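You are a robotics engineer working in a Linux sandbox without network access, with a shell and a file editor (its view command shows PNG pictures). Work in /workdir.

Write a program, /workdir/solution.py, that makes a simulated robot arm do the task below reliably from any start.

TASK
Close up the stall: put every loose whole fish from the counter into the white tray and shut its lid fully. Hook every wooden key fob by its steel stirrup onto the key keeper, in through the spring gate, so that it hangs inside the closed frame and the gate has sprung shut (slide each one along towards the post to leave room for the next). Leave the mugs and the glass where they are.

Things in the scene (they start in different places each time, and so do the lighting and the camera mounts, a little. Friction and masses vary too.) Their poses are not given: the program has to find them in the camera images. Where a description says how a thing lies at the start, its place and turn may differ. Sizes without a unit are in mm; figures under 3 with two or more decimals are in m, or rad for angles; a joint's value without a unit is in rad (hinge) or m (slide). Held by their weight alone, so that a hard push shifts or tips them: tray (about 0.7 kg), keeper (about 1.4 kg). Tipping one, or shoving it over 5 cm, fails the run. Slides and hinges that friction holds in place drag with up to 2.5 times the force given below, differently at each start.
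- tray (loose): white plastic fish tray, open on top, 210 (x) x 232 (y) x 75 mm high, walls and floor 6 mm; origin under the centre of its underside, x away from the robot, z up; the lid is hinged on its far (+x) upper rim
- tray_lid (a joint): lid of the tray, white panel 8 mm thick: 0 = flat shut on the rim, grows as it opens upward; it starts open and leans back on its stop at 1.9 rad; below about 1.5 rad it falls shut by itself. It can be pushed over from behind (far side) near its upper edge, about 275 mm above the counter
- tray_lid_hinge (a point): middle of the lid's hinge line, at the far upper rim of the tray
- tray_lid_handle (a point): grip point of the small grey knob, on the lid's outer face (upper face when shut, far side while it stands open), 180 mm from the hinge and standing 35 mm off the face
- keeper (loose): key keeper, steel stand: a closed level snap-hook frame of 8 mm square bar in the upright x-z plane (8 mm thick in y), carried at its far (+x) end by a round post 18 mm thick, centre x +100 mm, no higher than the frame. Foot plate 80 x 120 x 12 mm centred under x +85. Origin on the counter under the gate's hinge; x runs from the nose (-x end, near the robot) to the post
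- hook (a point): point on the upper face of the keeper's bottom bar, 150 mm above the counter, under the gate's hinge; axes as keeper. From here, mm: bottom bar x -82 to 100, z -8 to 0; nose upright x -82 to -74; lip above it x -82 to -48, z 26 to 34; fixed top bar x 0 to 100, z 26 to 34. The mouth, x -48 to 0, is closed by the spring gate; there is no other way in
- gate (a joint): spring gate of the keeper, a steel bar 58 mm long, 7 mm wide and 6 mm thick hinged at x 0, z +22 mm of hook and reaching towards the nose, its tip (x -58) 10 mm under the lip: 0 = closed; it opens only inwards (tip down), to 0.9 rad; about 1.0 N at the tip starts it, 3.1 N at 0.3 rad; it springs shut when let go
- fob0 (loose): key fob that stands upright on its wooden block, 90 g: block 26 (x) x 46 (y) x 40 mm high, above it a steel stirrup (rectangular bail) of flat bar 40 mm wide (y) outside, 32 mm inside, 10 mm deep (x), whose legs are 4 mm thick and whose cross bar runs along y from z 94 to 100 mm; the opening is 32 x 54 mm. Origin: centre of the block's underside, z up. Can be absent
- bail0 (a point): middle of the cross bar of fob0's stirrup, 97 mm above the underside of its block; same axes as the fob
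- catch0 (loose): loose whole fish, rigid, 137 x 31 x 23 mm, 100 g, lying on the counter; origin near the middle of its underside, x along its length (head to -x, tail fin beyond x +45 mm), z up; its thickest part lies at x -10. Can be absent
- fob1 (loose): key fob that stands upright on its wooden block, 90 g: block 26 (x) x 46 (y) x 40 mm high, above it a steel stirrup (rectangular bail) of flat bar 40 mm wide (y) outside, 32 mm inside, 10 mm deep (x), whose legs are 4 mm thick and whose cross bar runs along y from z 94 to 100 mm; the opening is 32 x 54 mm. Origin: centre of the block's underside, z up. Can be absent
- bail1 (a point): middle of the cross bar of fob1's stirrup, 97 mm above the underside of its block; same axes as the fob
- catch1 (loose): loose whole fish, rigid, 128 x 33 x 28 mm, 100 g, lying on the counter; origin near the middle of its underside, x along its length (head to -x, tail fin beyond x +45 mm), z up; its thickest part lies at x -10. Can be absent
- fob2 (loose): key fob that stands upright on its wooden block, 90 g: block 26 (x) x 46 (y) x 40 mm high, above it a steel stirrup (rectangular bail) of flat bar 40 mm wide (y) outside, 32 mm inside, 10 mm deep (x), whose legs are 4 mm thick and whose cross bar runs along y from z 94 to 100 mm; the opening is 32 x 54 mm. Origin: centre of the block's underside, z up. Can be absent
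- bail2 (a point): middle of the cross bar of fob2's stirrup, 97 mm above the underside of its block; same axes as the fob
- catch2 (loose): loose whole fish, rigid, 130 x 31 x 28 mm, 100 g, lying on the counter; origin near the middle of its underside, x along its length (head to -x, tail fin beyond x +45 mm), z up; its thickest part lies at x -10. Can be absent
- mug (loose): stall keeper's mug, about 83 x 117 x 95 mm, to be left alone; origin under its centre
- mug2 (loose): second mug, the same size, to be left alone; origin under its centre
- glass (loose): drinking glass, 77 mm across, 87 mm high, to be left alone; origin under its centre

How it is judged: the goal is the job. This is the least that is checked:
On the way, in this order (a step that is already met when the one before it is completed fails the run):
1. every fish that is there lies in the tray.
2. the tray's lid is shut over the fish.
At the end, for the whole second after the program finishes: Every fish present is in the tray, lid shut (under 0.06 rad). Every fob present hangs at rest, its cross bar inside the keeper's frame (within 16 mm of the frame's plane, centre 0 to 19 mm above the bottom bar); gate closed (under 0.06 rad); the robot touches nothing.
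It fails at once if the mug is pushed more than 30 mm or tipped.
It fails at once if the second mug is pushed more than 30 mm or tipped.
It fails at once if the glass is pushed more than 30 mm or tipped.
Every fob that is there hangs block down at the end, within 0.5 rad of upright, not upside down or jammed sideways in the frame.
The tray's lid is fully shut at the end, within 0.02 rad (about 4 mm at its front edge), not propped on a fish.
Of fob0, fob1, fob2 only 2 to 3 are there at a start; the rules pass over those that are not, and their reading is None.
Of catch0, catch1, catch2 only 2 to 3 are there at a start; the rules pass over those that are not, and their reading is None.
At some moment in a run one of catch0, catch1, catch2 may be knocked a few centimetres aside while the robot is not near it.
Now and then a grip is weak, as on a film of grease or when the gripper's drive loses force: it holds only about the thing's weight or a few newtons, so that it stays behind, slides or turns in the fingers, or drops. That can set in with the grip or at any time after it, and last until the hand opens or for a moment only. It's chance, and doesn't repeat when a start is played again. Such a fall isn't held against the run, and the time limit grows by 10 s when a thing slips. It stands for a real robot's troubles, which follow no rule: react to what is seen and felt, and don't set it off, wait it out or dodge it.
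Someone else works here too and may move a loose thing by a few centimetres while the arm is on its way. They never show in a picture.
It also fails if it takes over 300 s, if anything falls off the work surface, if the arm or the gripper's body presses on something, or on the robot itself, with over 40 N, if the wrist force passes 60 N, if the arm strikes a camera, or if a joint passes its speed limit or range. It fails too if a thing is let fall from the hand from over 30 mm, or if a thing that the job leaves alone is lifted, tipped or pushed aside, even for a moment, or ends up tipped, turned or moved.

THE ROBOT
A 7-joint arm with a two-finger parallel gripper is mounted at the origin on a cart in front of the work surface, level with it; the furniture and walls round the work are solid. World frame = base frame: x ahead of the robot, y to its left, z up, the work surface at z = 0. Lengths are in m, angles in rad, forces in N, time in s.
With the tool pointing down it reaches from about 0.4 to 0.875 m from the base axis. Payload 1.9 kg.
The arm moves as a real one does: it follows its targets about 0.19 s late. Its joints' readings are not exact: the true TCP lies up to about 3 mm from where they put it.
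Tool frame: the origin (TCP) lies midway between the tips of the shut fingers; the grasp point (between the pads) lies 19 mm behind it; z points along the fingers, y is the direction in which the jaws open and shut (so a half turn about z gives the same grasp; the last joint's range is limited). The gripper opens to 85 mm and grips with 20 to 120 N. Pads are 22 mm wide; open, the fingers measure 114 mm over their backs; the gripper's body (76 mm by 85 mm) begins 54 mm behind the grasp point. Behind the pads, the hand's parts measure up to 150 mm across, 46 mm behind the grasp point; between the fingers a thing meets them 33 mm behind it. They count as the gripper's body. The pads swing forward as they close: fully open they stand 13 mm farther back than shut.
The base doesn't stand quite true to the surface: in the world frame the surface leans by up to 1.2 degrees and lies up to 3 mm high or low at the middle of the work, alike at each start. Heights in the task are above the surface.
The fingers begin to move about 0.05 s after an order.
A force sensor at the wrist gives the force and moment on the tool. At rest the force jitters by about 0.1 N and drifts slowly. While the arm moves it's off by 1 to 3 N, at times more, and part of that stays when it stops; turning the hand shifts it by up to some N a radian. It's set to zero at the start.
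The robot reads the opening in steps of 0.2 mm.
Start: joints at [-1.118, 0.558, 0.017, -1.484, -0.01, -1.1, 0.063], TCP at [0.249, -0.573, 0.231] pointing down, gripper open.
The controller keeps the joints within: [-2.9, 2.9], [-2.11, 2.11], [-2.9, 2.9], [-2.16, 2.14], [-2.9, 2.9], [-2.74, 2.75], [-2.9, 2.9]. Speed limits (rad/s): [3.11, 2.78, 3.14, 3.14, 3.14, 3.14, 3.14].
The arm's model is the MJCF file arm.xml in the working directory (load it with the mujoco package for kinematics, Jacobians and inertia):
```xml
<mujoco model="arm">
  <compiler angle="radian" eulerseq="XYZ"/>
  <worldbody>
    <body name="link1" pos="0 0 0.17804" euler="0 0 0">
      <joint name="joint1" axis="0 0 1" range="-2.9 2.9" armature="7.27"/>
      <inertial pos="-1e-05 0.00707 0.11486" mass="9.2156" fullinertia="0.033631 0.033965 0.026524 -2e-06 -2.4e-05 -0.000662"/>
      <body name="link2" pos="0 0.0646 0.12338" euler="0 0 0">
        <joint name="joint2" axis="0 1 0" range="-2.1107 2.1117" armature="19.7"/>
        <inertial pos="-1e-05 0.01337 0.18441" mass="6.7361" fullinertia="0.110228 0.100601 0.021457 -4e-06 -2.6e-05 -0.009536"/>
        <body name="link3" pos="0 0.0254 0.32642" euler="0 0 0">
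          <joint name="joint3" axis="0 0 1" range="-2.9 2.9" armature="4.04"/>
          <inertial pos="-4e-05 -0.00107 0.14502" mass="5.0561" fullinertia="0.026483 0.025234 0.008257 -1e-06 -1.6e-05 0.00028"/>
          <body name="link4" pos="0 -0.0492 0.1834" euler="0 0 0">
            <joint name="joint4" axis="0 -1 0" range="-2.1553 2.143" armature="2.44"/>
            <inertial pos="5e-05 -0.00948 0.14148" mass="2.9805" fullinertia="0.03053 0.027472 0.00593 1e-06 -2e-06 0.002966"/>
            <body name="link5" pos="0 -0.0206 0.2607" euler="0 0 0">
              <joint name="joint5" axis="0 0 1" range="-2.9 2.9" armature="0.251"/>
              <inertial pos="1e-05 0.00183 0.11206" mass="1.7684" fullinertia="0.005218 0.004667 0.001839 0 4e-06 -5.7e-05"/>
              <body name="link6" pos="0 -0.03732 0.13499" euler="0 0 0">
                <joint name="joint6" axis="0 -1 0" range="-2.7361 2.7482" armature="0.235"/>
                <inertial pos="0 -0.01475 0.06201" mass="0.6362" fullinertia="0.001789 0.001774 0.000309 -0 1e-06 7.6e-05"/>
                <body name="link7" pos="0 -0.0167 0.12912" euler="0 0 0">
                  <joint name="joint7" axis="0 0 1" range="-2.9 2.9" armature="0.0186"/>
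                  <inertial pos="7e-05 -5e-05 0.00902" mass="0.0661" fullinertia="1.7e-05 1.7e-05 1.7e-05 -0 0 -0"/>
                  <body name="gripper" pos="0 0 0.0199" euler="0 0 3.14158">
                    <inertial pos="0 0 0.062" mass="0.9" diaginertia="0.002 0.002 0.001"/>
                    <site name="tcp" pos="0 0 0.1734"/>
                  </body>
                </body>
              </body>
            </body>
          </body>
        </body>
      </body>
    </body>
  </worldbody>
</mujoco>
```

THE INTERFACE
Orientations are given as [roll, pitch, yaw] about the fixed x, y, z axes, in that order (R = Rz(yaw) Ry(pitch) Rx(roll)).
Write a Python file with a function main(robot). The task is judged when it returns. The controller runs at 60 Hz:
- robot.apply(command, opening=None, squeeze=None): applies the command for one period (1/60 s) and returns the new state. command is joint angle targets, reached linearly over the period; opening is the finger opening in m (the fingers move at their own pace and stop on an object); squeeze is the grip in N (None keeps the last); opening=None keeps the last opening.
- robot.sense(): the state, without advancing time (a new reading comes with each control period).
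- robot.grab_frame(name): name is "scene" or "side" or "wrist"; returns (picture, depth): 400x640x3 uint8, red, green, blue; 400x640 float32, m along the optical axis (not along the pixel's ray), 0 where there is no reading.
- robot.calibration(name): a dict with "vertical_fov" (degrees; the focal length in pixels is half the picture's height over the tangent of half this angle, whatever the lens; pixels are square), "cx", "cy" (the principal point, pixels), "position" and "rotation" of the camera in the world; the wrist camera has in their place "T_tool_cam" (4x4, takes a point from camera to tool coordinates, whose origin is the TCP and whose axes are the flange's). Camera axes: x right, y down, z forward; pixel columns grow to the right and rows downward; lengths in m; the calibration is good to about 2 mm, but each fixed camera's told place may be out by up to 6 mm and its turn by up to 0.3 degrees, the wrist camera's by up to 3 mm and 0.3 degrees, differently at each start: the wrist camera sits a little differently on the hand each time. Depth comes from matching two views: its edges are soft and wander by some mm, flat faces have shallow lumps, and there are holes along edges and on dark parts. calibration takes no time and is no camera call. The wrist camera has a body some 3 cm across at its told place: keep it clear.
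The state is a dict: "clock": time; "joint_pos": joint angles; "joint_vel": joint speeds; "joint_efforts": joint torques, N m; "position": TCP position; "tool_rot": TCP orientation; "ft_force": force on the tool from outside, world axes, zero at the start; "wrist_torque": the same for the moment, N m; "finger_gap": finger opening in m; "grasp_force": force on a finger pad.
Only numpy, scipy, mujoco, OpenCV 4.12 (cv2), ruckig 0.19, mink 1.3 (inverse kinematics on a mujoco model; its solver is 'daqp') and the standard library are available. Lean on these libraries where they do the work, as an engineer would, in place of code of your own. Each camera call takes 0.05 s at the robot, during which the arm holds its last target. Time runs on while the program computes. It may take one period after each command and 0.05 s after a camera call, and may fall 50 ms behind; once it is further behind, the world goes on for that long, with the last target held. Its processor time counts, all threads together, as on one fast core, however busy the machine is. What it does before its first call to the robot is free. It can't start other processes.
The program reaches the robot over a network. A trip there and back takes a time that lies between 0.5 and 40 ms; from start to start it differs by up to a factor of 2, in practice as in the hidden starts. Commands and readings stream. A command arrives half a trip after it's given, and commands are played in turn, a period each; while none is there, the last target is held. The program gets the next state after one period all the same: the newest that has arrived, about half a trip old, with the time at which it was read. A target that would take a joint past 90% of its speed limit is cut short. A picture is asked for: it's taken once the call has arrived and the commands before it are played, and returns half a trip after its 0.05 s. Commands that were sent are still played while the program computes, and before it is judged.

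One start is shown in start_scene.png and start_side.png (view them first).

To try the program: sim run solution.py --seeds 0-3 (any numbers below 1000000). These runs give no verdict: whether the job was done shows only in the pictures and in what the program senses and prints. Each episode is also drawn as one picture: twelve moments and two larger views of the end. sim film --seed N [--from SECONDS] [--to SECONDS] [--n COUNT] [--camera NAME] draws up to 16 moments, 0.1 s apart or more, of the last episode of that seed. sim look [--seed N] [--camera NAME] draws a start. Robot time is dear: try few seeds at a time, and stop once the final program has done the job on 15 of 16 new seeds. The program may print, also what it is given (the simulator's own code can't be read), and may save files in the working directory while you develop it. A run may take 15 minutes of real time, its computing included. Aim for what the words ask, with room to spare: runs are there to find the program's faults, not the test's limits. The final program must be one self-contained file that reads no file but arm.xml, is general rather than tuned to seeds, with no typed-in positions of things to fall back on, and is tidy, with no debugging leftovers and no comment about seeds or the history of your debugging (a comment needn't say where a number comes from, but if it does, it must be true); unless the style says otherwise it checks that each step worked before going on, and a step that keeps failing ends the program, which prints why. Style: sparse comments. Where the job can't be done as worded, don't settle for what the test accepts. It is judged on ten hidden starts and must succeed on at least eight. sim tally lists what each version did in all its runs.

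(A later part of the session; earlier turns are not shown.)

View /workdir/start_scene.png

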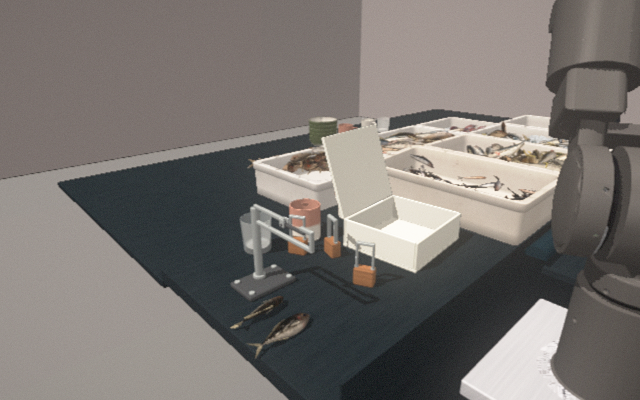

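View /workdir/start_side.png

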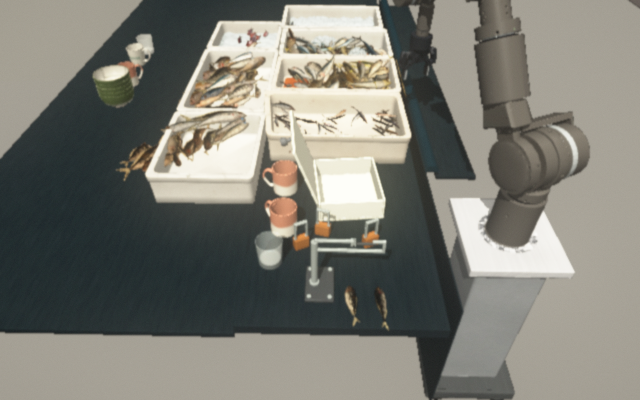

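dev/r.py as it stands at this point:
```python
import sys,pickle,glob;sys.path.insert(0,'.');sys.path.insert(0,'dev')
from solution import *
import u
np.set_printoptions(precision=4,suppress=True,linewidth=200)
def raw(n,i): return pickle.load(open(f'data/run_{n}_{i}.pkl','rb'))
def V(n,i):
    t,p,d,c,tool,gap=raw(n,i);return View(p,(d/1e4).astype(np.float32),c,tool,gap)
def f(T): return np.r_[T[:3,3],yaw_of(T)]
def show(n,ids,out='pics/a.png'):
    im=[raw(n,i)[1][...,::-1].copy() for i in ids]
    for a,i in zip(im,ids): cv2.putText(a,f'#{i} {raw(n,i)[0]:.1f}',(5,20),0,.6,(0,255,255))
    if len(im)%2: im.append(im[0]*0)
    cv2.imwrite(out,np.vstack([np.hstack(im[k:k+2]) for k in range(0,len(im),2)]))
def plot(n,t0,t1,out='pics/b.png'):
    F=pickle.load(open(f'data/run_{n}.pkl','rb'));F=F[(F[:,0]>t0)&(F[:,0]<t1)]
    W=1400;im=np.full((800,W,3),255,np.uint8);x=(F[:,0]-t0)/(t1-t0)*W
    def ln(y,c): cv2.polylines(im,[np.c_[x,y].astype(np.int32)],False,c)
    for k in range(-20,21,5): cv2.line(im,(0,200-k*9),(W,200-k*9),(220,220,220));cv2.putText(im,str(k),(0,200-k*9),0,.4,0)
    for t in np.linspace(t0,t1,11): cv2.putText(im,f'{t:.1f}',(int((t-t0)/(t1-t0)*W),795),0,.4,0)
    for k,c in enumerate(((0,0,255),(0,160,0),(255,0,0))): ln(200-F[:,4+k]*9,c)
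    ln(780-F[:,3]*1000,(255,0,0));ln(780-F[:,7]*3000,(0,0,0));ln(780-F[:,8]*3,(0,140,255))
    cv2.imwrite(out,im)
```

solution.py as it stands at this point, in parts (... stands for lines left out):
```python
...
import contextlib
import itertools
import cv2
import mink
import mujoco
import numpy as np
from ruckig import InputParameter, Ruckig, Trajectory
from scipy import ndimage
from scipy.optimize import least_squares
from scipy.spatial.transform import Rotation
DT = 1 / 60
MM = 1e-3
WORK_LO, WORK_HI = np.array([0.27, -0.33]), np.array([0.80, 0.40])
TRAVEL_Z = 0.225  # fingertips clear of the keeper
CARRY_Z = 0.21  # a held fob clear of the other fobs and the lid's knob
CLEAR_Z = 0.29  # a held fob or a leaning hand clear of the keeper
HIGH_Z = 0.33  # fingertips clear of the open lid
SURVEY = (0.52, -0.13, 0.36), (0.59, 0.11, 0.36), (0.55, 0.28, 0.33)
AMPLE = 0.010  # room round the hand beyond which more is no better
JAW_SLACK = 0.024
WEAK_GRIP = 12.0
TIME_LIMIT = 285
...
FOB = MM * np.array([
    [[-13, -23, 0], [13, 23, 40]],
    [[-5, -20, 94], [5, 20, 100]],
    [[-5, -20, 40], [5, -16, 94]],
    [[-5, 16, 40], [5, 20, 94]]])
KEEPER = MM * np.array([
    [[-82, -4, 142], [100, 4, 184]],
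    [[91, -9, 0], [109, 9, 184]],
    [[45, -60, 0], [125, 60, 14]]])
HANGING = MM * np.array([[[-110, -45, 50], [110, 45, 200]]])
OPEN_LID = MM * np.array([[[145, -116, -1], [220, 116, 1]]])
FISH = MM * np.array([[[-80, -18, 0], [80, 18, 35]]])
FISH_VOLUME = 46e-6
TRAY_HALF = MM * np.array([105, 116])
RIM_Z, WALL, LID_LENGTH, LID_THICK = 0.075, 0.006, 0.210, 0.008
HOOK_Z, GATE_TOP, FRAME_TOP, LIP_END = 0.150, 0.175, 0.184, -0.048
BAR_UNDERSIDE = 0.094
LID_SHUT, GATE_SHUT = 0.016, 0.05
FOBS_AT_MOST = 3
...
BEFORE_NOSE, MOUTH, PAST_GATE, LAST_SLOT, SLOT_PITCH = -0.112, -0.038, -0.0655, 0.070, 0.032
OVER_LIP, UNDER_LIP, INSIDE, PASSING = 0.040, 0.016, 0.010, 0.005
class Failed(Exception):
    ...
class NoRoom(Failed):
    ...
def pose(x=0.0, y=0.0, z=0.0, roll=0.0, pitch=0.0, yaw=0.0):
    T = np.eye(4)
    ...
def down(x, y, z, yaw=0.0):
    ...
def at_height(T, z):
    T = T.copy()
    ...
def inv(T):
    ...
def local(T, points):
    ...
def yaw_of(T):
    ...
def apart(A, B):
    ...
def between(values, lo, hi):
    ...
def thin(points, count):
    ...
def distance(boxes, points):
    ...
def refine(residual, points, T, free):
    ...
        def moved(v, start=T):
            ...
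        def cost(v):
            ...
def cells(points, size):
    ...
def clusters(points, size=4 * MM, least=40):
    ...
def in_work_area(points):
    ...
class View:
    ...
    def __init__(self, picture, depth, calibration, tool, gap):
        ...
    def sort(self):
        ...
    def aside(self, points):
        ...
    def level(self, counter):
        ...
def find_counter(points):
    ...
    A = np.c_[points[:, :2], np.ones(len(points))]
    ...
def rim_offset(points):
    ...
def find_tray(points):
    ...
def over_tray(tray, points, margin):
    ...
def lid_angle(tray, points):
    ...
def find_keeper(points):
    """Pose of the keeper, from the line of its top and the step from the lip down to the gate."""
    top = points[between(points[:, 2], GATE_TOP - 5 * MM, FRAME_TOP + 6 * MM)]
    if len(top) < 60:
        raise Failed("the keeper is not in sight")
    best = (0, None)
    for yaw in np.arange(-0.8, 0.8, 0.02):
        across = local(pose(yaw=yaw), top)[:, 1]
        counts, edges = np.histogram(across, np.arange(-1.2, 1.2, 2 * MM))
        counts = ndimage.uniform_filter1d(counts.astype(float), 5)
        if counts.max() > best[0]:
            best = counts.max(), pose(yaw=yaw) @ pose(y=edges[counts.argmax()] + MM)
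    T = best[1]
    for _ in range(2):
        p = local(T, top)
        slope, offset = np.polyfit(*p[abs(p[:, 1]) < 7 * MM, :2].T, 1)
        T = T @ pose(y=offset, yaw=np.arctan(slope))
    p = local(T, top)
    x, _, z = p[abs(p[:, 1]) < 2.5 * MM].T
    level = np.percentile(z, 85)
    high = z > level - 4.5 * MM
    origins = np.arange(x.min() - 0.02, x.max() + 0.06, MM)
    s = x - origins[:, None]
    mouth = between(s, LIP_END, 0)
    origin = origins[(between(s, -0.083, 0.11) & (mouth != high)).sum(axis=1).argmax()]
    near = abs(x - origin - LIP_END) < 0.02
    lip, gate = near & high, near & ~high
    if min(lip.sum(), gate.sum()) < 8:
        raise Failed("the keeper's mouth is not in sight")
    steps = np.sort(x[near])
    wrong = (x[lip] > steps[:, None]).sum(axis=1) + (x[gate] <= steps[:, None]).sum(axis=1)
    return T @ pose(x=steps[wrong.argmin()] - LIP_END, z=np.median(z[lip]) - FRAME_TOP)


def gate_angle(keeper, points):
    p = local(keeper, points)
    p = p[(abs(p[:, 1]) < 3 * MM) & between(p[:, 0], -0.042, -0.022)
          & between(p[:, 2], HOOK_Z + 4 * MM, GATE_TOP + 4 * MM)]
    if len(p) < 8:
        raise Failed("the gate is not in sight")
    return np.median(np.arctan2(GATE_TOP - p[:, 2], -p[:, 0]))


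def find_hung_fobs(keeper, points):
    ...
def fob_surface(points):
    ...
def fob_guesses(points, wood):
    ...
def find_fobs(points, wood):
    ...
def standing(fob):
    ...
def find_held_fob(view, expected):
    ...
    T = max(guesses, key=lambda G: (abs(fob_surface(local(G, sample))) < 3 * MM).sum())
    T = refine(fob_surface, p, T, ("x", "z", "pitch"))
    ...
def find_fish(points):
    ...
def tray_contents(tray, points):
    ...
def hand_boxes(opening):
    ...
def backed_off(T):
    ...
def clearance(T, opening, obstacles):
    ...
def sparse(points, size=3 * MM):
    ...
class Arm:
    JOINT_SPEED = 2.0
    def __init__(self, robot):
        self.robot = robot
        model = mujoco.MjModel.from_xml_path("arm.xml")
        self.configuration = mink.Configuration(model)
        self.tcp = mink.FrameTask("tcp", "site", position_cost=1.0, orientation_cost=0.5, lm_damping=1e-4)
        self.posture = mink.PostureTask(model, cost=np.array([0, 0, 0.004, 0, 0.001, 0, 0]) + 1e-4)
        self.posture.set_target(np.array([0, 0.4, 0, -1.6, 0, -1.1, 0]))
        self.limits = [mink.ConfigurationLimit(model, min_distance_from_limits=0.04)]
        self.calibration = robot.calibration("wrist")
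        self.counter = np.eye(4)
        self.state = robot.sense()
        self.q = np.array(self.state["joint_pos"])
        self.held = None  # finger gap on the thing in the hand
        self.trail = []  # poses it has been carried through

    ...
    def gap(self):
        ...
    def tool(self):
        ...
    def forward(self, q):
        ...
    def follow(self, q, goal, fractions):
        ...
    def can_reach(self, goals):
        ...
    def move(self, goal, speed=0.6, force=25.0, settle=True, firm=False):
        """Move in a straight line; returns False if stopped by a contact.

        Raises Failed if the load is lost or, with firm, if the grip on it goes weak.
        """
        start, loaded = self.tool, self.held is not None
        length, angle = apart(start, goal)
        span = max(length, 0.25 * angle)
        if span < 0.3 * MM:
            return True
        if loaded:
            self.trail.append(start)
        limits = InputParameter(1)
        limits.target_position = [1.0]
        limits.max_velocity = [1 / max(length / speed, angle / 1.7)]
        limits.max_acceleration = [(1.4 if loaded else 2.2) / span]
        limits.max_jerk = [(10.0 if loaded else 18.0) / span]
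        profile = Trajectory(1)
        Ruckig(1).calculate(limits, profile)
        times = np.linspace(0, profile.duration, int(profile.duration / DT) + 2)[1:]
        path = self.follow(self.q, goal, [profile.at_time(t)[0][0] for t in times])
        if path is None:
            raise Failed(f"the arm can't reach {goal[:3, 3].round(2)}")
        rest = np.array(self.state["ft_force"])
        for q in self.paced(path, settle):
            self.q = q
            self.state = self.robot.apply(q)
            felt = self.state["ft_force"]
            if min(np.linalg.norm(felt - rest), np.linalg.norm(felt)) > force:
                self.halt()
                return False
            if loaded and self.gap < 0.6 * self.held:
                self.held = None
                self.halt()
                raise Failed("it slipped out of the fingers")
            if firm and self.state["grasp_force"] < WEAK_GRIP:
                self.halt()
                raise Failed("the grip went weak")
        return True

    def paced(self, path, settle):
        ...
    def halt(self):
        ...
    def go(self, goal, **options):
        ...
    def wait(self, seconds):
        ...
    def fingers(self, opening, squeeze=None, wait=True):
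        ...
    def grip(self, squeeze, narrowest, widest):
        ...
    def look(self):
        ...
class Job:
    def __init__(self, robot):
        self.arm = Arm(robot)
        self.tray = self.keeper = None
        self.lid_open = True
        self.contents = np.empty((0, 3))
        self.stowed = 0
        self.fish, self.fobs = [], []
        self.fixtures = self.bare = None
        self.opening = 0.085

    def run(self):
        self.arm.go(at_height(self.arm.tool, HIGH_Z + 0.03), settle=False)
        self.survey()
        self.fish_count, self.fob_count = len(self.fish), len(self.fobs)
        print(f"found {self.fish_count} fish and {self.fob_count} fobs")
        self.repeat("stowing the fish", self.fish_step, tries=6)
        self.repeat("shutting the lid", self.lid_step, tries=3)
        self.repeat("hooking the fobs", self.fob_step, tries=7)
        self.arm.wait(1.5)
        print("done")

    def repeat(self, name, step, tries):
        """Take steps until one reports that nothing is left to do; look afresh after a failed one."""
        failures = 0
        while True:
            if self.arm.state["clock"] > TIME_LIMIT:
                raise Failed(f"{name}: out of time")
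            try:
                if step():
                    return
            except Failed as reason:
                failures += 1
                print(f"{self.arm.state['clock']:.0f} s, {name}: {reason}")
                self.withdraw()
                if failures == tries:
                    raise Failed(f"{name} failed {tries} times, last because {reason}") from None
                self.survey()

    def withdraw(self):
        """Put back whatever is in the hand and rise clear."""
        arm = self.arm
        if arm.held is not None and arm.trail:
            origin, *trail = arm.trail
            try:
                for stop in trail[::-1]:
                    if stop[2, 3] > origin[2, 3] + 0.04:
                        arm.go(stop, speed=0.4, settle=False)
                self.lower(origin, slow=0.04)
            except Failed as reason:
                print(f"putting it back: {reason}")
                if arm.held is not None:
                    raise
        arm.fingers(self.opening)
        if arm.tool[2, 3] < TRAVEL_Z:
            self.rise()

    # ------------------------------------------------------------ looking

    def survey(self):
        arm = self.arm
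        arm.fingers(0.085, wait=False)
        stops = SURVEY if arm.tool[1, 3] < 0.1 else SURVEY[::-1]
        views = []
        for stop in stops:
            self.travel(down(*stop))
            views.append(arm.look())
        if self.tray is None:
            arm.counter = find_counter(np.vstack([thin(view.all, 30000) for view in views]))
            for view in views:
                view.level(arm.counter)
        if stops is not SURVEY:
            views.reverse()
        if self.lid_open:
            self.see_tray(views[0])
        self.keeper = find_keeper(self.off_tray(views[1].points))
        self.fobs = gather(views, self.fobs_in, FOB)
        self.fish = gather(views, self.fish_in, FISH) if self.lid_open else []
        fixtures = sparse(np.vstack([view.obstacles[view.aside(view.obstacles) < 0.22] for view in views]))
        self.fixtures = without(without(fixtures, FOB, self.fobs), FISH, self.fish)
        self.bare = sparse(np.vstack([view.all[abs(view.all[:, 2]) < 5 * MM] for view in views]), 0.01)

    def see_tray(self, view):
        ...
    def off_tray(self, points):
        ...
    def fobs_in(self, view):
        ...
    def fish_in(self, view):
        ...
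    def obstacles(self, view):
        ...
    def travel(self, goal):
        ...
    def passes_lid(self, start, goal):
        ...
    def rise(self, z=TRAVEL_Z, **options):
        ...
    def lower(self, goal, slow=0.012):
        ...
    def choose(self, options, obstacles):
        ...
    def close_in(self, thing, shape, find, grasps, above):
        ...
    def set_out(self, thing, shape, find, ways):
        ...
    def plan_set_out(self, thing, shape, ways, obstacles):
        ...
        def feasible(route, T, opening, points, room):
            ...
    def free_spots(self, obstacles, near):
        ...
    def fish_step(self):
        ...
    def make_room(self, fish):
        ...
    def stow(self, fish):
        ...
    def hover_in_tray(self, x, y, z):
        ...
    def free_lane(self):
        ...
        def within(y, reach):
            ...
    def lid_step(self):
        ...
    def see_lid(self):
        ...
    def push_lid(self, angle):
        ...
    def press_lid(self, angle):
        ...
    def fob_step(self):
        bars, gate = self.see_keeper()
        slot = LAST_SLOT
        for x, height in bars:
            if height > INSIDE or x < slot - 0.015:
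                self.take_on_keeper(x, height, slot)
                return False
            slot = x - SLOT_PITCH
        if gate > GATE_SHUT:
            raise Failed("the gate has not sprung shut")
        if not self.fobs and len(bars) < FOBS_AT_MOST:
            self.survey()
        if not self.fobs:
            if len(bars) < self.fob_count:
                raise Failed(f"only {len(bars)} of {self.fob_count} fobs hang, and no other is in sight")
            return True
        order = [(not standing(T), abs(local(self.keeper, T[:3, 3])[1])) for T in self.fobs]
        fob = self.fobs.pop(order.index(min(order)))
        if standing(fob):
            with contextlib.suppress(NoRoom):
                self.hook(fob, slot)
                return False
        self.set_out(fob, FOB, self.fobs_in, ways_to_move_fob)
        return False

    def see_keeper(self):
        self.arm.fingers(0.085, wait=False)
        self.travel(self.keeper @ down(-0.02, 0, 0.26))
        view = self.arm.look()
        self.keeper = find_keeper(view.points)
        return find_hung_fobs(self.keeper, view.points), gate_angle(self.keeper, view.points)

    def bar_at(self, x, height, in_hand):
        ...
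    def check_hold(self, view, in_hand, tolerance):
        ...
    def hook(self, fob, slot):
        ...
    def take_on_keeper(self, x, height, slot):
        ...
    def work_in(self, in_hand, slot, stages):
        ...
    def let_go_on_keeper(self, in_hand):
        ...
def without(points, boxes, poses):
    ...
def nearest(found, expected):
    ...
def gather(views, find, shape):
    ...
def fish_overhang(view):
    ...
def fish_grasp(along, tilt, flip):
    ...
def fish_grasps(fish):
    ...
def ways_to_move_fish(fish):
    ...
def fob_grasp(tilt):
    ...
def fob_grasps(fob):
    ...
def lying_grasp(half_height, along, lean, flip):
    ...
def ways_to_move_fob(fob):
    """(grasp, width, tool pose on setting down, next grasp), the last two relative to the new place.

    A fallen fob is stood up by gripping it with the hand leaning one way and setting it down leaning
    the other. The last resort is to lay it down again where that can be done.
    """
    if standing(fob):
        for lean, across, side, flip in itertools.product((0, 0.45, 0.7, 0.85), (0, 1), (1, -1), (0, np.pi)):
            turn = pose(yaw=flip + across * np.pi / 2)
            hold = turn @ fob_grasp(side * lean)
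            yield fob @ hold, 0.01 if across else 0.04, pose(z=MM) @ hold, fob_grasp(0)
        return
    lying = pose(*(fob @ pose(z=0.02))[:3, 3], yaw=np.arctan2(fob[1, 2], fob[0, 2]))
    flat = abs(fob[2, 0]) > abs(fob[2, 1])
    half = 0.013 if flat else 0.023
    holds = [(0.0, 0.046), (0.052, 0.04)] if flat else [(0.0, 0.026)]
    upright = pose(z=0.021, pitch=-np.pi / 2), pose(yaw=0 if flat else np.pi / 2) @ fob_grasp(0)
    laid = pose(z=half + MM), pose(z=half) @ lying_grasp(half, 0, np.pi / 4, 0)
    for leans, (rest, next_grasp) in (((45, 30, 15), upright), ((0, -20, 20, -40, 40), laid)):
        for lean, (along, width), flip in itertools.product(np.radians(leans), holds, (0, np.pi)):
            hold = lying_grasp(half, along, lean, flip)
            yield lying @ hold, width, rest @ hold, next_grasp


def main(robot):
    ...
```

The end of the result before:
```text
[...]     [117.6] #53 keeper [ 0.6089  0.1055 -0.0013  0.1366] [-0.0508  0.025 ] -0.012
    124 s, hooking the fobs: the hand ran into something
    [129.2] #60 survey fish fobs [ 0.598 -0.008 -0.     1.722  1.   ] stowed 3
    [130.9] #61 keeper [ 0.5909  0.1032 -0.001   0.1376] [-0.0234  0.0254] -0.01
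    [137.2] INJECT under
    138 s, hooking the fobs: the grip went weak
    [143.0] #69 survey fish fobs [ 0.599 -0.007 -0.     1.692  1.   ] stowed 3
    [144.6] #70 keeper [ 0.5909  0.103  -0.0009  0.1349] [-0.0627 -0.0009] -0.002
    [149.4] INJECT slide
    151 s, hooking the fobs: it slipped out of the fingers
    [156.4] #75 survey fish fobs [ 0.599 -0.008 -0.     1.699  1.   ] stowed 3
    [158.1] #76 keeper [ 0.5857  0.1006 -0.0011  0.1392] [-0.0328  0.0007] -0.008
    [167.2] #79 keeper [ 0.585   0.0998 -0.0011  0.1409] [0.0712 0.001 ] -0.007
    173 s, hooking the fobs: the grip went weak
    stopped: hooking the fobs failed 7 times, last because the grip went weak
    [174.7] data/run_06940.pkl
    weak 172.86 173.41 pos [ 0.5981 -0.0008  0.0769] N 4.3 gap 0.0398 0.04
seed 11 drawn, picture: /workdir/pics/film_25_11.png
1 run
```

```bash
cd /workdir; cat > dev/t5.py <<'E'
exec(open('dev/t4.py').read().split("for ids")[0])
F=pickle.load(open('data/run_05990.pkl','rb'));s=F[np.searchsorted(F[:,0],raw(n,82)[0])];print(s[9:])
vs=[V(n,i) for i in range(3)];J.arm.counter=find_counter(np.vstack([thin(v.all,30000) for v in vs]));J.arm.q=s[9:]
views=[V(n,i) for i in (78,79,80)];views.sort(key=lambda v:v.tool[1,3])
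J.keeper=find_keeper(J.off_tray(views[1].points));J.fobs=gather(views,J.fobs_in,FOB)
J.fixtures=without(sparse(np.vstack([v.obstacles[v.aside(v.obstacles)<.22] for v in views])),FOB,J.fobs)
J.bare=sparse(np.vstack([v.all[abs(v.all[:,2])<.005] for v in views]),.01)
v=V(n,82);T=J.fobs_in(v)[0];ob=sparse(J.obstacles(v),.005)
try: G,P,w=J.plan_set_out(T,FOB,ways_to_move_fob,ob);print('plan',f(G),f(P))
except Failed as e: print(e)
print(J.free_spots(without(ob,FOB,[T]),T[:2,3]))
for z in (0.004,.076,.17):
  print(z,[(x,int(J.arm.can_reach([down(x,0,.225,-1.5),down(x,0,z,-1.5)]))) for x in (.33,.35,.37,.39,.41,.43)])
for y in(-.1,0,.1):
 q=J.arm.follow(J.arm.q,down(.37,y,.225),np.linspace(.02,1,50))[-1];p=J.arm.follow(q,down(.37,y,.004),np.linspace(.02,1,50));print(None if p is None else (p[-1],abs(np.diff(p,axis=0)).max()))
E
python dev/t5.py
python -c "
import sys;sys.path.insert(0,'dev')
from r import *
show('06940',[37,45,61,48])
for i in (26,30,31,37,45,53,61,70,76,79):
  v=V('06940',i);K=find_keeper(v.points);p=local(K,v.points);p=p[(abs(p[:,1])<.0025)&(p[:,2]>K[2,3]*0+.1795)&(p[:,2]<.19)];print(i,f(K),p[p[:,0]>-.02,0].min() if (p[:,0]>-.02).any() else None,p[:,0].min())
"
```

View /workdir/pics/a.png

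```text
[-1.4917  0.2496  1.8247 -2.0789  2.8612  1.1287 -2.6822]
there is no room to get at it
[array([0.445, 0.015]), array([0.505, 0.005]), array([ 0.585, -0.005]), array([ 0.635, -0.095]), array([0.715, 0.285])]
0.004 [(0.33, 0), (0.35, 0), (0.37, 0), (0.39, 0), (0.41, 0), (0.43, 0)]
0.076 [(0.33, 0), (0.35, 0), (0.37, 0), (0.39, 0), (0.41, 0), (0.43, 0)]
0.17 [(0.33, 0), (0.35, 0), (0.37, 0), (0.39, 0), (0.41, 0), (0.43, 1)]
26 [ 0.589   0.1027 -0.0008  0.136 ] 0.00045497137077358103 -0.07833088975124453
30 [ 0.589   0.1012 -0.0011  0.1322] -0.0031801480626096118 -0.08086765651666206
31 [ 0.5894  0.1034 -0.0006  0.1322] None -0.10948708875578002
37 [0.5893 0.1027 0.0036 0.1353] 0.0026047831031089826 -0.07837425107687214
45 [ 0.606   0.105  -0.0012  0.1342] -0.016300619058870744 -0.09518279617249088
53 [ 0.6089  0.1055 -0.0013  0.1365] -0.017961693109081075 -0.09725861895050936
61 [ 0.5909  0.1032 -0.0009  0.1376] -0.01998829804219994 -0.0783803054346538
70 [ 0.5909  0.103  -0.0008  0.1349] 0.00027748374936229474 -0.080694461805542
76 [ 0.5857  0.1006 -0.001   0.1392] -0.00053254542100574 -0.07953006580524895
79 [ 0.585   0.0998 -0.001   0.1409] 0.0004062998032709069 -0.07849362121514705
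Traceback (most recent call last):
  File "/workdir/dev/t5.py", line 15, in <module>
    q=J.arm.follow(J.arm.q,down(.37,y,.225),np.linspace(.02,1,50))[-1];p=J.arm.follow(q,down(.37,y,.004),np.linspace(.02,1,50));print(None if p is None else (p[-1],abs(np.diff(p,axis=0)).max()))
      ~~~~~~~~~~~~~~~~~~~~~~~~~~~~~~~~~~~~~~~~~~~~~~~~~~~~~~~~~~~~^^^^
TypeError: 'NoneType' object is not subscriptable
```

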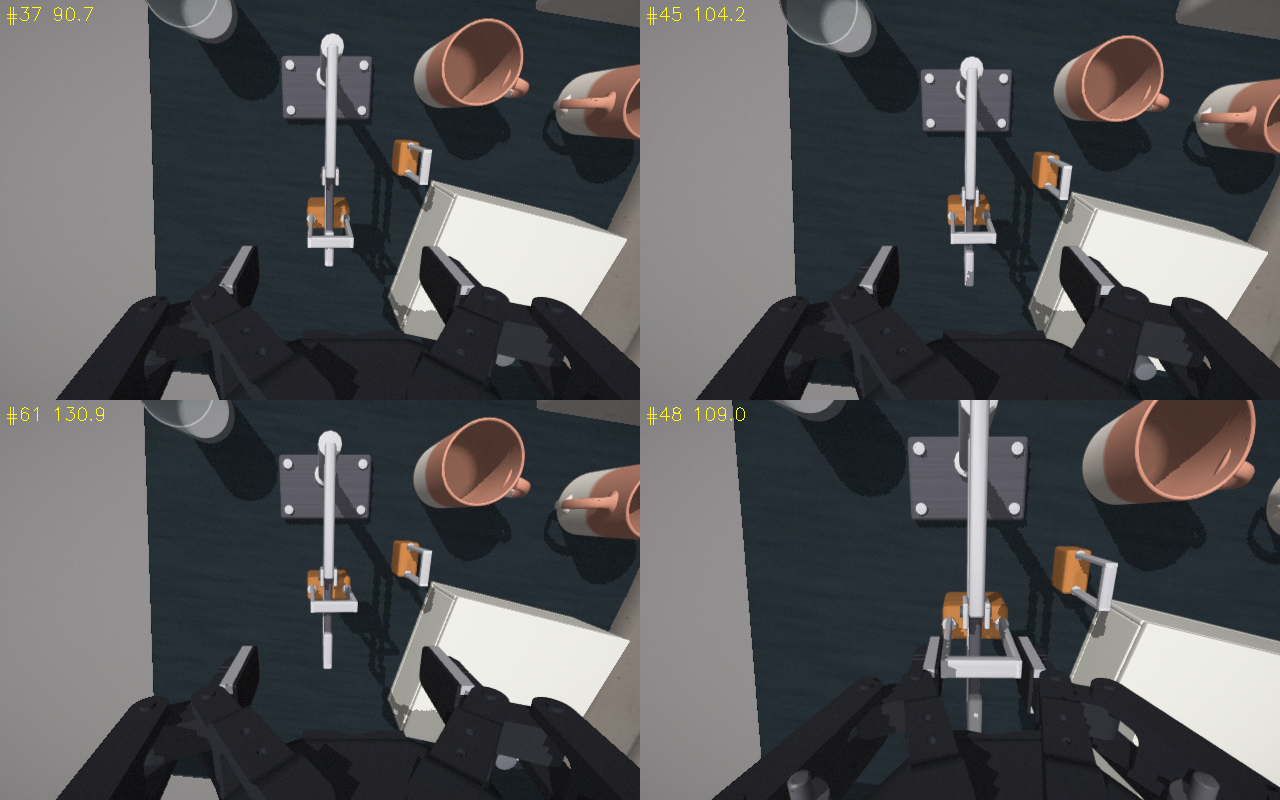

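```bash
cd /workdir; python - <<'E'
s=open('solution.py').read()
def rep(a,b):
    global s
    assert s.count(a)==1,(s.count(a),a);s=s.replace(a,b)
def sub(a,b,new):
    global s
    i=s.index(a);j=s.index(b,i);s=s[:i]+new+s[j:]
rep('''from the line of its top and the step from the lip down to the gate."""''','''from the line of its top and a step at one end of its mouth."""''')
sub("    p = local(T, top)\n    x, _, z","def gate_angle",'''    p = local(T, points[between(points[:, 2], GATE_TOP - 5 * MM, FRAME_TOP + 0.016)])
    stirrups = np.unique(p[between(abs(p[:, 1]), 0.012, 0.024), 0].round(3), return_counts=True)
    x, _, z = p[abs(p[:, 1]) < 2.5 * MM].T
    bare = (abs(x[:, None] - stirrups[0][stirrups[1] >= 3]) > 4 * MM).all(axis=1)
    x, z = x[bare], z[bare]
    if len(x) < 60:
        raise Failed("the keeper is not in sight")
    high = z > np.percentile(z, 85) - 4.5 * MM
    origins = np.arange(x.min() - 0.02, x.max() + 0.06, MM)
    s = x - origins[:, None]
    origin = origins[(between(s, -0.083, 0.11) & (between(s, LIP_END, 0) != high)).sum(axis=1).argmax()]
    for end, outwards in ((LIP_END, -1), (0.0, 1)):
        s = outwards * (x - origin - end)
        bar, gate = high & (abs(s) < 0.02), ~high & (abs(s) < 0.02)
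        if min(bar.sum(), gate.sum()) < 8:
            continue
        steps = np.sort(s[bar])
        step = steps[((s[bar] < steps[:, None]).sum(axis=1) + (s[gate] >= steps[:, None]).sum(axis=1)).argmin()]
        if (abs(s[gate] - step) < (2.5 if end else 6) * MM).any():
            return T @ pose(x=origin + outwards * step, z=np.median(z[bar]) - FRAME_TOP)
    raise Failed("the keeper's mouth is not in sight")


''')
rep("between(p[:, 0], -0.042, -0.022)","between(p[:, 0], -0.045, -0.02)")
rep('''        self.configuration = mink''','''        model.jnt_range[[2, 4]] = [-1.1, 1.1], [-1.9, 1.9]  # elbow up, wrist never flipped
        self.configuration = mink''')
rep('''                self.held = None
                self.halt()
''','''                self.fingers(self.held + 0.02, wait=False)
                self.halt()
''')
rep('''                if step():
                    return
''','''                if step():
                    return
                failures = 0
''')
rep('tries=6','tries=5');rep('tries=7','tries=6')
rep('failed {tries} times, last','failed {tries} times in a row, last')
open('solution.py','w').write(s)
E
python -c "
import sys;sys.path.insert(0,'dev')
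from r import *
for i in (1,26,30,31,35,37,45,53,61,70,76,79):
  v=V('06940',i);K=find_keeper(v.points);print(i,f(K),np.array(find_hung_fobs(K,v.points)).ravel())
"
cat > dev/t6.py <<'E'
import sys,os,time;sys.path.insert(0,'dev')
from r import *
class R:
  def calibration(s,n):return None
  def sense(s):return dict(joint_pos=[0,.4,0,-1.6,0,-1.1,0])
a=Arm(R());a.counter=pose(z=-.005,roll=-.005,pitch=-.012);rng=np.random.default_rng(1);q0=a.q.copy()
for z in (0.004,.076,.17):
  print(z,[(x,int(a.can_reach([down(x,0,.225,-1.5),down(x,0,z,-1.5)]))) for x in (.33,.35,.37,.39,.41,.43)])
ok=bad=lost=0;big=0
for k in range(300):
  G=[pose(rng.uniform(.4,.65),rng.uniform(-.05,.28),.02,yaw=rng.uniform(-3.1,3.1))@pose(pitch=rng.uniform(-1.1,1.1))@down(0,0,0) for _ in range(2)]
  route=[at_height(G[0],.29),G[0],at_height(G[0],.29),at_height(G[1],.29),G[1]]
  a.q=q0
  if not a.can_reach(route): continue
  ok+=1;q=q0
  for T in route+[at_height(G[1],.29)]+[down(*s) for s in SURVEY]:
    p=a.follow(q,T,np.linspace(.0125,1,80))
    if p is None: lost+=1;print('lost',f(T),q);break
    big=max(big,abs(np.diff(np.vstack([q,p]),axis=0)).max());q=p[-1]
  else:
    if abs(q[[2,4]]).max()>.2: bad+=1;print(q)
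print(ok,bad,lost,big)
E
python dev/t6.py
```

```text
1 [ 0.587   0.1046 -0.0001  0.1363] []
26 [ 0.5891  0.1027 -0.0008  0.136 ] []
30 [ 0.589   0.1012 -0.0011  0.1322] []
31 [ 0.5894  0.1034 -0.0006  0.1322] []
35 [ 0.5891  0.1029 -0.0007  0.1384] [-0.0531  0.0346]
37 [ 0.5903  0.1028 -0.0008  0.1353] [-0.0546  0.0343]
45 [ 0.5899  0.1028 -0.0009  0.1342] [-0.0348  0.0254]
53 [ 0.5904  0.103  -0.001   0.1365] [-0.0321  0.0247]
61 [ 0.591   0.1032 -0.0008  0.1376] [-0.0235  0.0253]
70 [ 0.5909  0.103  -0.0008  0.1349] [-0.0626 -0.0009]
76 [ 0.5857  0.1006 -0.001   0.1392] [-0.0329  0.0007]
79 [ 0.585   0.0998 -0.001   0.1409] [0.0712 0.0009]
0.004 [(0.33, 0), (0.35, 1), (0.37, 1), (0.39, 1), (0.41, 1), (0.43, 1)]
0.076 [(0.33, 0), (0.35, 1), (0.37, 1), (0.39, 1), (0.41, 1), (0.43, 1)]
0.17 [(0.33, 1), (0.35, 1), (0.37, 1), (0.39, 1), (0.41, 1), (0.43, 1)]
lost [0.5128 0.2659 0.02   2.8157] [ 0.8401  0.2978 -0.0197 -2.0506 -0.9669 -0.7457 -1.2725]
219 0 1 0.39019506754258343
```

```bash
cd /workdir; python - <<'E'
s=open('solution.py').read()
def rep(a,b):
    global s
    assert s.count(a)==1,(s.count(a),a);s=s.replace(a,b)
def sub(a,b,new):
    global s
    i=s.index(a);j=s.index(b,i);s=s[:i]+new+s[j:]
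sub("        self.survey()\n        self.fish_count","        self.repeat(\"stowing",'''        self.repeat("looking over the stall", self.count_step, tries=3)
''')
sub("            try:\n                if step():","    def withdraw",'''            try:
                if failures:
                    self.withdraw()
                    self.survey()
                if step():
                    return
                failures = 0
            except Failed as reason:
                failures += 1
                print(f"{self.arm.state['clock']:.0f} s, {name}: {reason}")
                if failures == tries:
                    self.withdraw()
                    raise Failed(f"{name} failed {tries} times in a row, last because {reason}") from None

''')
rep('''    def survey(self):''','''    def count_step(self):
        self.survey()
        self.fish_count, self.fob_count = len(self.fish) + self.stowed, len(self.fobs)
        print(f"found {self.fish_count} fish and {self.fob_count} fobs")
        return True

    def survey(self):''')
rep('''        self.stowed = 0
        self.fish, self.fobs = [], []''','''        self.stowed = self.fish_count = self.fob_count = 0
        self.fish, self.fobs = [], []''')
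rep('''        if self.tray is None:
            arm.counter = find_counter(np.vstack([thin(view.all, 30000) for view in views]))
            for view in views:
                view.level(arm.counter)
''','''        if self.tray is None:
            counter = find_counter(np.vstack([thin(view.all, 30000) for view in views]))
            arm.counter = arm.counter @ counter
            for view in views:
                view.level(counter)
''')
rep('''        self.keeper = find_keeper(self.off_tray(views[1].points))
''','''        for view in views[1:]:
            with contextlib.suppress(Failed):
                self.keeper = find_keeper(self.off_tray(view.points))
                break
        if self.keeper is None:
            raise Failed("the keeper is not in sight")
''')
rep('''        if standing(fob):
            with contextlib''','''        if standing(fob) and not any(map(self.in_the_way, self.fobs)):
            with contextlib''')
rep('''    def see_keeper(self):''','''    def in_the_way(self, fob):
        """Whether a fob stands where one being hooked would strike it."""
        x, y, _ = local(self.keeper, fob[:3, 3])
        return standing(fob) and abs(y) < 0.05 and BEFORE_NOSE - 0.045 < x < 0.1

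    def see_keeper(self):''')
open('solution.py','w').write(s)
E
python -c "
import sys;sys.path.insert(0,'dev')
from r import *
import re
ok=0;bad=[]
for p in glob.glob('data/run_*_*.pkl'):
  n,i=re.findall(r'run_(\d+)_(\d+)',p)[0];T=raw(n,i)[4]
  if abs(T[1,3]-.11)<.01 and T[2,3]>.34:
    v=V(n,i)
    try: find_keeper(v.points[v.points[:,1]>.05]);ok+=1
    except Failed as e: bad.append((n,i,str(e)))
print(ok,bad)"
rm data/run_*; cat solution.py dev/log.py > dev/run.py; sim run dev/run.py --seeds 20-27 | grep -v 'lid \|drawn' | cut -c1-200
```

```text
29 []
seed 20: ran (116.1 s, 2.58 s of it while the program computed)
  peaks (forces smoothed over 0.04 s; joint_speed as a share of its limit): {'wrist_N': 19.0, 'joint_speed': 0.54}; upsets: ['tray was moved 26 mm at 13.6 s']
  printed:
    [5.3] #2 survey fish [0.413 0.288 0.    1.691] [0.532 0.241 0.    1.584] fobs [0.411 0.084 0.    1.362 1.   ] [ 0.557  0.028 -0.     1.35   1.   ] [ 0.45   0.024 -0.     1.738  1.   ] stowed 0
    found 2 fish and 3 fobs
    [38.8] #15 survey fish fobs [0.411 0.084 0.    1.425 1.   ] [0.557 0.028 0.    1.357 1.   ] [ 0.45   0.025 -0.     1.737  1.   ] stowed 2
    [52.7] #20 survey fish fobs [0.411 0.084 0.    1.42  1.   ] [ 0.558  0.028 -0.     1.343  1.   ] [ 0.45   0.025 -0.     1.792  1.   ] stowed 2
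    [54.5] #21 keeper [ 0.568   0.1467 -0.0009  0.0602] [] -0.004
    [74.8] #30 keeper [ 0.5688  0.147  -0.001   0.0615] [0.07   0.0007] 0.002
    [94.2] #39 keeper [ 0.569   0.1468 -0.0009  0.0601] [0.07   0.0008 0.0384 0.0006] 0.002
    [113.2] #48 keeper [ 0.5696  0.1469 -0.0009  0.0604] [0.0697 0.0004 0.0383 0.0005 0.0073 0.0004] 0.002
    done
    [114.7] data/run_06709.pkl
seed 21: ran (147.66 s, 3.12 s of it while the program computed)
  peaks (forces smoothed over 0.04 s; joint_speed as a share of its limit): {'wrist_N': 21.49, 'joint_speed': 0.51}; upsets: ['catch1 knocked at 44.6 s']
  printed:
    [5.3] #2 survey fish [0.505 0.278 0.    1.541] [0.403 0.282 0.    1.581] fobs [ 0.558  0.075 -0.     1.328  1.   ] [ 0.438 -0.003 -0.     1.338  1.   ] [ 0.543 -0.016 -0.001  1.875  1.   ] stowed 
    found 2 fish and 3 fobs
    [38.6] #15 survey fish fobs [ 0.558  0.075 -0.     1.332  1.   ] [ 0.438 -0.003 -0.     1.376  1.   ] [ 0.542 -0.016 -0.001  1.895  1.   ] stowed 2
    [52.5] #20 survey fish fobs [ 0.558  0.075 -0.001  1.304  1.   ] [ 0.438 -0.002 -0.     1.318  1.   ] [ 0.542 -0.016 -0.     1.897  1.   ] stowed 2
    [54.2] #21 keeper [ 0.585   0.1126 -0.0005  0.1409] [] 0.005
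    [75.2] #25 survey fish fobs [0.536 0.244 0.    0.484 1.   ] [ 0.54  -0.017 -0.001  1.895  1.   ] [ 0.438 -0.003  0.     1.354  1.   ] stowed 2
    [77.0] #26 keeper [ 0.5842  0.1127 -0.0006  0.1401] [] -0.0
    [97.5] #35 keeper [ 0.5842  0.1127 -0.0005  0.1401] [0.0711 0.0006] 0.003
    [116.6] #44 keeper [ 0.5859  0.1127 -0.0007  0.1398] [0.0693 0.0008 0.0389 0.0007] 0.001
    121 s, hooking the fobs: the grip went weak
    [126.1] #49 survey fish fobs [0.536 0.244 0.    0.506 1.   ] stowed 2
    [127.8] #50 keeper [ 0.5853  0.1126 -0.0007  0.1419] [0.07   0.0009 0.0395 0.0007] -0.004
    [144.8] #59 keeper [ 0.5851  0.1126 -0.0005  0.1399] [0.0703 0.0005 0.0393 0.0005 0.009  0.0005] 0.007
    done
    [146.3] data/run_06032.pkl
    weak 120.72 120.98 pos [0.5348 0.2462 0.0759] N 9.0 gap 0.0398 0.0398
seed 22: ran (128.51 s, 2.92 s of it while the program computed)
  peaks (forces smoothed over 0.04 s; joint_speed as a share of its limit): {'wrist_N': 16.5, 'joint_speed': 0.53}
  printed:
    [5.2] #2 survey fish [0.506 0.286 0.    1.495] [0.406 0.29  0.    1.625] [0.618 0.29  0.    1.731] fobs [ 0.466  0.085 -0.     1.61   1.   ] [ 0.636  0.058 -0.     1.606  1.   ] [ 0.487  0.027 -0.
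    found 3 fish and 3 fobs
    [52.9] #20 survey fish fobs [ 0.466  0.086 -0.001  1.584  1.   ] [ 0.636  0.058 -0.001  1.607  1.   ] [ 0.487  0.026 -0.     1.494  1.   ] stowed 3
    [66.7] #25 survey fish fobs [ 0.465  0.085 -0.     1.607  1.   ] [ 0.636  0.058 -0.     1.654  1.   ] [ 0.487  0.026 -0.001  1.479  1.   ] stowed 3
    [68.2] #26 keeper [ 0.5637  0.1764 -0.0008 -0.1297] [] 0.001
    [88.4] #35 keeper [ 0.5642  0.1767 -0.0006 -0.13  ] [0.0707 0.0009] -0.004
    [107.3] #44 keeper [ 0.5644  0.1764 -0.0007 -0.1312] [0.0704 0.0006 0.0396 0.0003] 0.002
    [125.7] #53 keeper [ 0.5639  0.1764 -0.0009 -0.1294] [0.0715 0.001  0.0403 0.001  0.01   0.0007] -0.001
    done
    [127.2] data/run_07594.pkl
seed 23: ran (129.78 s, 3.02 s of it while the program computed)
  peaks (forces smoothed over 0.04 s; joint_speed as a share of its limit): {'wrist_N': 16.68, 'joint_speed': 0.49}; upsets: ['catch0 was moved 27 mm at 6.5 s', 'catch2 knocked at 36.3 s']
  printed:
    [5.2] #2 survey fish [0.51  0.287 0.    1.413] [0.354 0.251 0.    1.428] fobs [0.601 0.083 0.    1.399 1.   ] [ 0.519  0.051 -0.     1.631  1.   ] [ 0.44   0.046 -0.     1.33   1.   ] stowed 0
    found 2 fish and 3 fobs
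    [39.0] #15 survey fish fobs [ 0.599  0.083 -0.     1.426  1.   ] [ 0.519  0.051 -0.     1.65   1.   ] [ 0.44   0.046 -0.     1.354  1.   ] stowed 2
    [53.0] #20 survey fish fobs [ 0.598  0.085 -0.     1.408  1.   ] [ 0.519  0.053 -0.     1.667  1.   ] [ 0.44   0.048 -0.     1.328  1.   ] stowed 2
    [54.6] #21 keeper [ 0.5426  0.2164 -0.0003  0.0665] [] -0.001
    [74.7] #30 keeper [0.5432 0.2168 0.     0.063 ] [0.0718 0.0005] 0.005
    [76.8] choose [ 0.4411  0.0516  0.0757 -1.8088] tilt 0.0 0.064 room 0.0113
    [94.4] #39 keeper [ 0.5444  0.2164 -0.0004  0.0645] [0.0707 0.0005 0.0404 0.0007] -0.001
    100 s, hooking the fobs: the grip went weak
    [105.9] #44 survey fish fobs [ 0.517  0.051 -0.     1.622  1.   ] stowed 2
    [107.4] #45 keeper [ 0.5439  0.2166 -0.0003  0.0625] [0.0709 0.0005 0.0409 0.0005] -0.005
    [126.9] #54 keeper [ 0.5437  0.2165 -0.0003  0.0644] [0.0716 0.0005 0.0411 0.0004 0.0116 0.0005] 0.001
    done
    [128.4] data/run_06040.pkl
    weak 99.32 99.58 pos [0.5183 0.0569 0.0788] N 10.0 gap 0.0398 0.0398
seed 24: ran (115.75 s, 2.52 s of it while the program computed)
  peaks (forces smoothed over 0.04 s; joint_speed as a share of its limit): {'wrist_N': 14.1, 'joint_speed': 0.52}; upsets: ['catch0 was moved 35 mm at 6.7 s', 'catch0 knocked at 34.7 s']
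  printed:
    [5.3] #2 survey fish [0.404 0.291 0.    1.82 ] [0.604 0.292 0.    1.312] fobs [ 0.489  0.083 -0.     1.527  1.   ] [ 0.427  0.007 -0.     1.408  1.   ] [ 0.587  0.005 -0.     1.952  1.   ] stowed 
    found 2 fish and 3 fobs
    [39.4] #15 survey fish fobs [ 0.489  0.083 -0.     1.494  1.   ] [ 0.427  0.007 -0.     1.385  1.   ] [0.588 0.005 0.    1.952 1.   ] stowed 2
    [53.3] #20 survey fish fobs [ 0.489  0.082 -0.     1.53   1.   ] [ 0.427  0.007 -0.     1.395  1.   ] [0.587 0.005 0.    1.921 1.   ] stowed 2
    [54.9] #21 keeper [ 0.5417  0.1801 -0.0003  0.0758] [] -0.005
    [75.0] #30 keeper [ 0.5425  0.1804 -0.0003  0.0753] [0.0704 0.0007] -0.006
    [94.8] #39 keeper [ 0.5435  0.1803 -0.0003  0.0742] [0.0698 0.0006 0.0384 0.0007] 0.001
    [112.9] #48 keeper [ 0.5426  0.18   -0.0004  0.0765] [0.0707 0.0007 0.0396 0.0007 0.0091 0.0008] -0.003
    done
    [114.4] data/run_05708.pkl
seed 25: stopped at 112.47 s: the force at the wrist passed 60 N (112.47 s, 2.87 s of it while the program computed)
  peaks (forces smoothed over 0.04 s; joint_speed as a share of its limit): {'wrist_N': 60.72, 'joint_speed': 0.54}
  printed:
    [5.2] #2 survey fish [0.502 0.284 0.    1.326] [0.613 0.291 0.    1.842] fobs [ 0.441  0.009 -0.     1.672  1.   ] [ 0.603  0.002 -0.     1.365  1.   ] [ 0.518 -0.014  0.001  1.439  1.   ] stowed 
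    found 2 fish and 3 fobs
    [38.3] #15 survey fish fobs [ 0.441  0.01  -0.     1.696  1.   ] [ 0.603  0.002 -0.     1.369  1.   ] [ 0.518 -0.014  0.001  1.439  1.   ] stowed 2
    [52.1] #20 survey fish fobs [ 0.441  0.01  -0.     1.708  1.   ] [ 0.603  0.002 -0.     1.39   1.   ] [ 0.517 -0.014  0.001  1.436  1.   ] stowed 2
    [53.8] #21 keeper [ 0.5143  0.1643  0.     -0.1117] [] 0.003
    [55.8] choose [ 0.6052  0.0017  0.0764 -1.7922] tilt 0.0 0.064 room 0.0102
    [73.9] #30 keeper [ 0.5148  0.1644  0.0001 -0.1121] [0.0716 0.0008] -0.002
    79 s, hooking the fobs: the grip went weak
    [86.2] #35 survey fish fobs [0.442 0.009 0.    1.691 1.   ] [ 0.518 -0.015  0.001  1.451  1.   ] stowed 2
    [87.8] #36 keeper [ 0.5147  0.1641  0.     -0.1133] [0.0716 0.0007] -0.001
    [106.6] #45 keeper [ 0.5145  0.1641 -0.     -0.1087] [0.0721 0.0007 0.0421 0.0007] 0.001
    112 s, hooking the fobs: the grip went weak
seed 26: ran (129.25 s, 3.09 s of it while the program computed)
  peaks (forces smoothed over 0.04 s; joint_speed as a share of its limit): {'wrist_N': 17.37, 'joint_speed': 0.52}; upsets: ['catch0 knocked at 60.2 s']
  printed:
    [5.2] #2 survey fish [0.508 0.282 0.    1.672] [0.594 0.286 0.    1.399] [0.447 0.236 0.    1.787] fobs [0.461 0.067 0.    1.836 1.   ] [0.565 0.06  0.    1.651 1.   ] stowed 0
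    found 3 fish and 2 fobs
    [52.7] #20 survey fish fobs [0.461 0.068 0.    1.902 1.   ] [0.565 0.058 0.    1.712 1.   ] stowed 3
    [66.6] #25 survey fish fobs [0.46  0.068 0.    1.871 1.   ] [ 0.564  0.059 -0.     1.673  1.   ] [ 0.638 -0.018  0.001  1.408  1.   ] stowed 3
    [68.3] #26 keeper [0.5351 0.1733 0.0004 0.0147] [] 0.005
    [87.7] #35 keeper [0.5343 0.1737 0.0003 0.0121] [0.0716 0.0006] -0.001
    [107.2] #44 keeper [0.5349 0.1733 0.0003 0.013 ] [0.0713 0.0004 0.0414 0.0003] 0.003
    [109.3] choose [ 0.6453 -0.0151  0.0767 -1.7275] tilt 0.0 0.052 room 0.0086
    [126.4] #53 keeper [0.536  0.1734 0.0001 0.015 ] [0.0708 0.0006 0.0404 0.0007 0.0111 0.0006] -0.007
    done
    [127.9] data/run_06951.pkl
seed 27: ran (101.04 s, 1.9 s of it while the program computed)
  peaks (forces smoothed over 0.04 s; joint_speed as a share of its limit): {'wrist_N': 21.95, 'joint_speed': 0.53}; upsets: ['catch0 was moved 32 mm at 6.4 s']
  printed:
    [5.2] #2 survey fish [0.548 0.248 0.    1.708] [0.636 0.246 0.    1.639] fobs [ 0.548  0.051 -0.001  1.876  1.   ] [0.464 0.047 0.    1.561 1.   ] stowed 0
    found 2 fish and 2 fobs
    [39.1] #15 survey fish fobs [ 0.549  0.047 -0.     1.901  1.   ] [ 0.464  0.047 -0.     1.574  1.   ] stowed 2
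    [52.9] #20 survey fish fobs [ 0.549  0.048 -0.     2.003  1.   ] [ 0.464  0.047 -0.     1.581  1.   ] stowed 2
    [54.5] #21 keeper [ 0.5703  0.13   -0.0002 -0.0601] [] 0.004
    [74.5] #30 keeper [ 0.5711  0.1302 -0.0003 -0.0597] [0.0706 0.0006] -0.004
    [94.0] #39 keeper [ 0.5722  0.1299 -0.0004 -0.0591] [0.07   0.0005 0.0386 0.0006] -0.003
    [98.1] #42 survey fish fobs stowed 2
    done
    [99.7] data/run_04503.pkl
8 run
```

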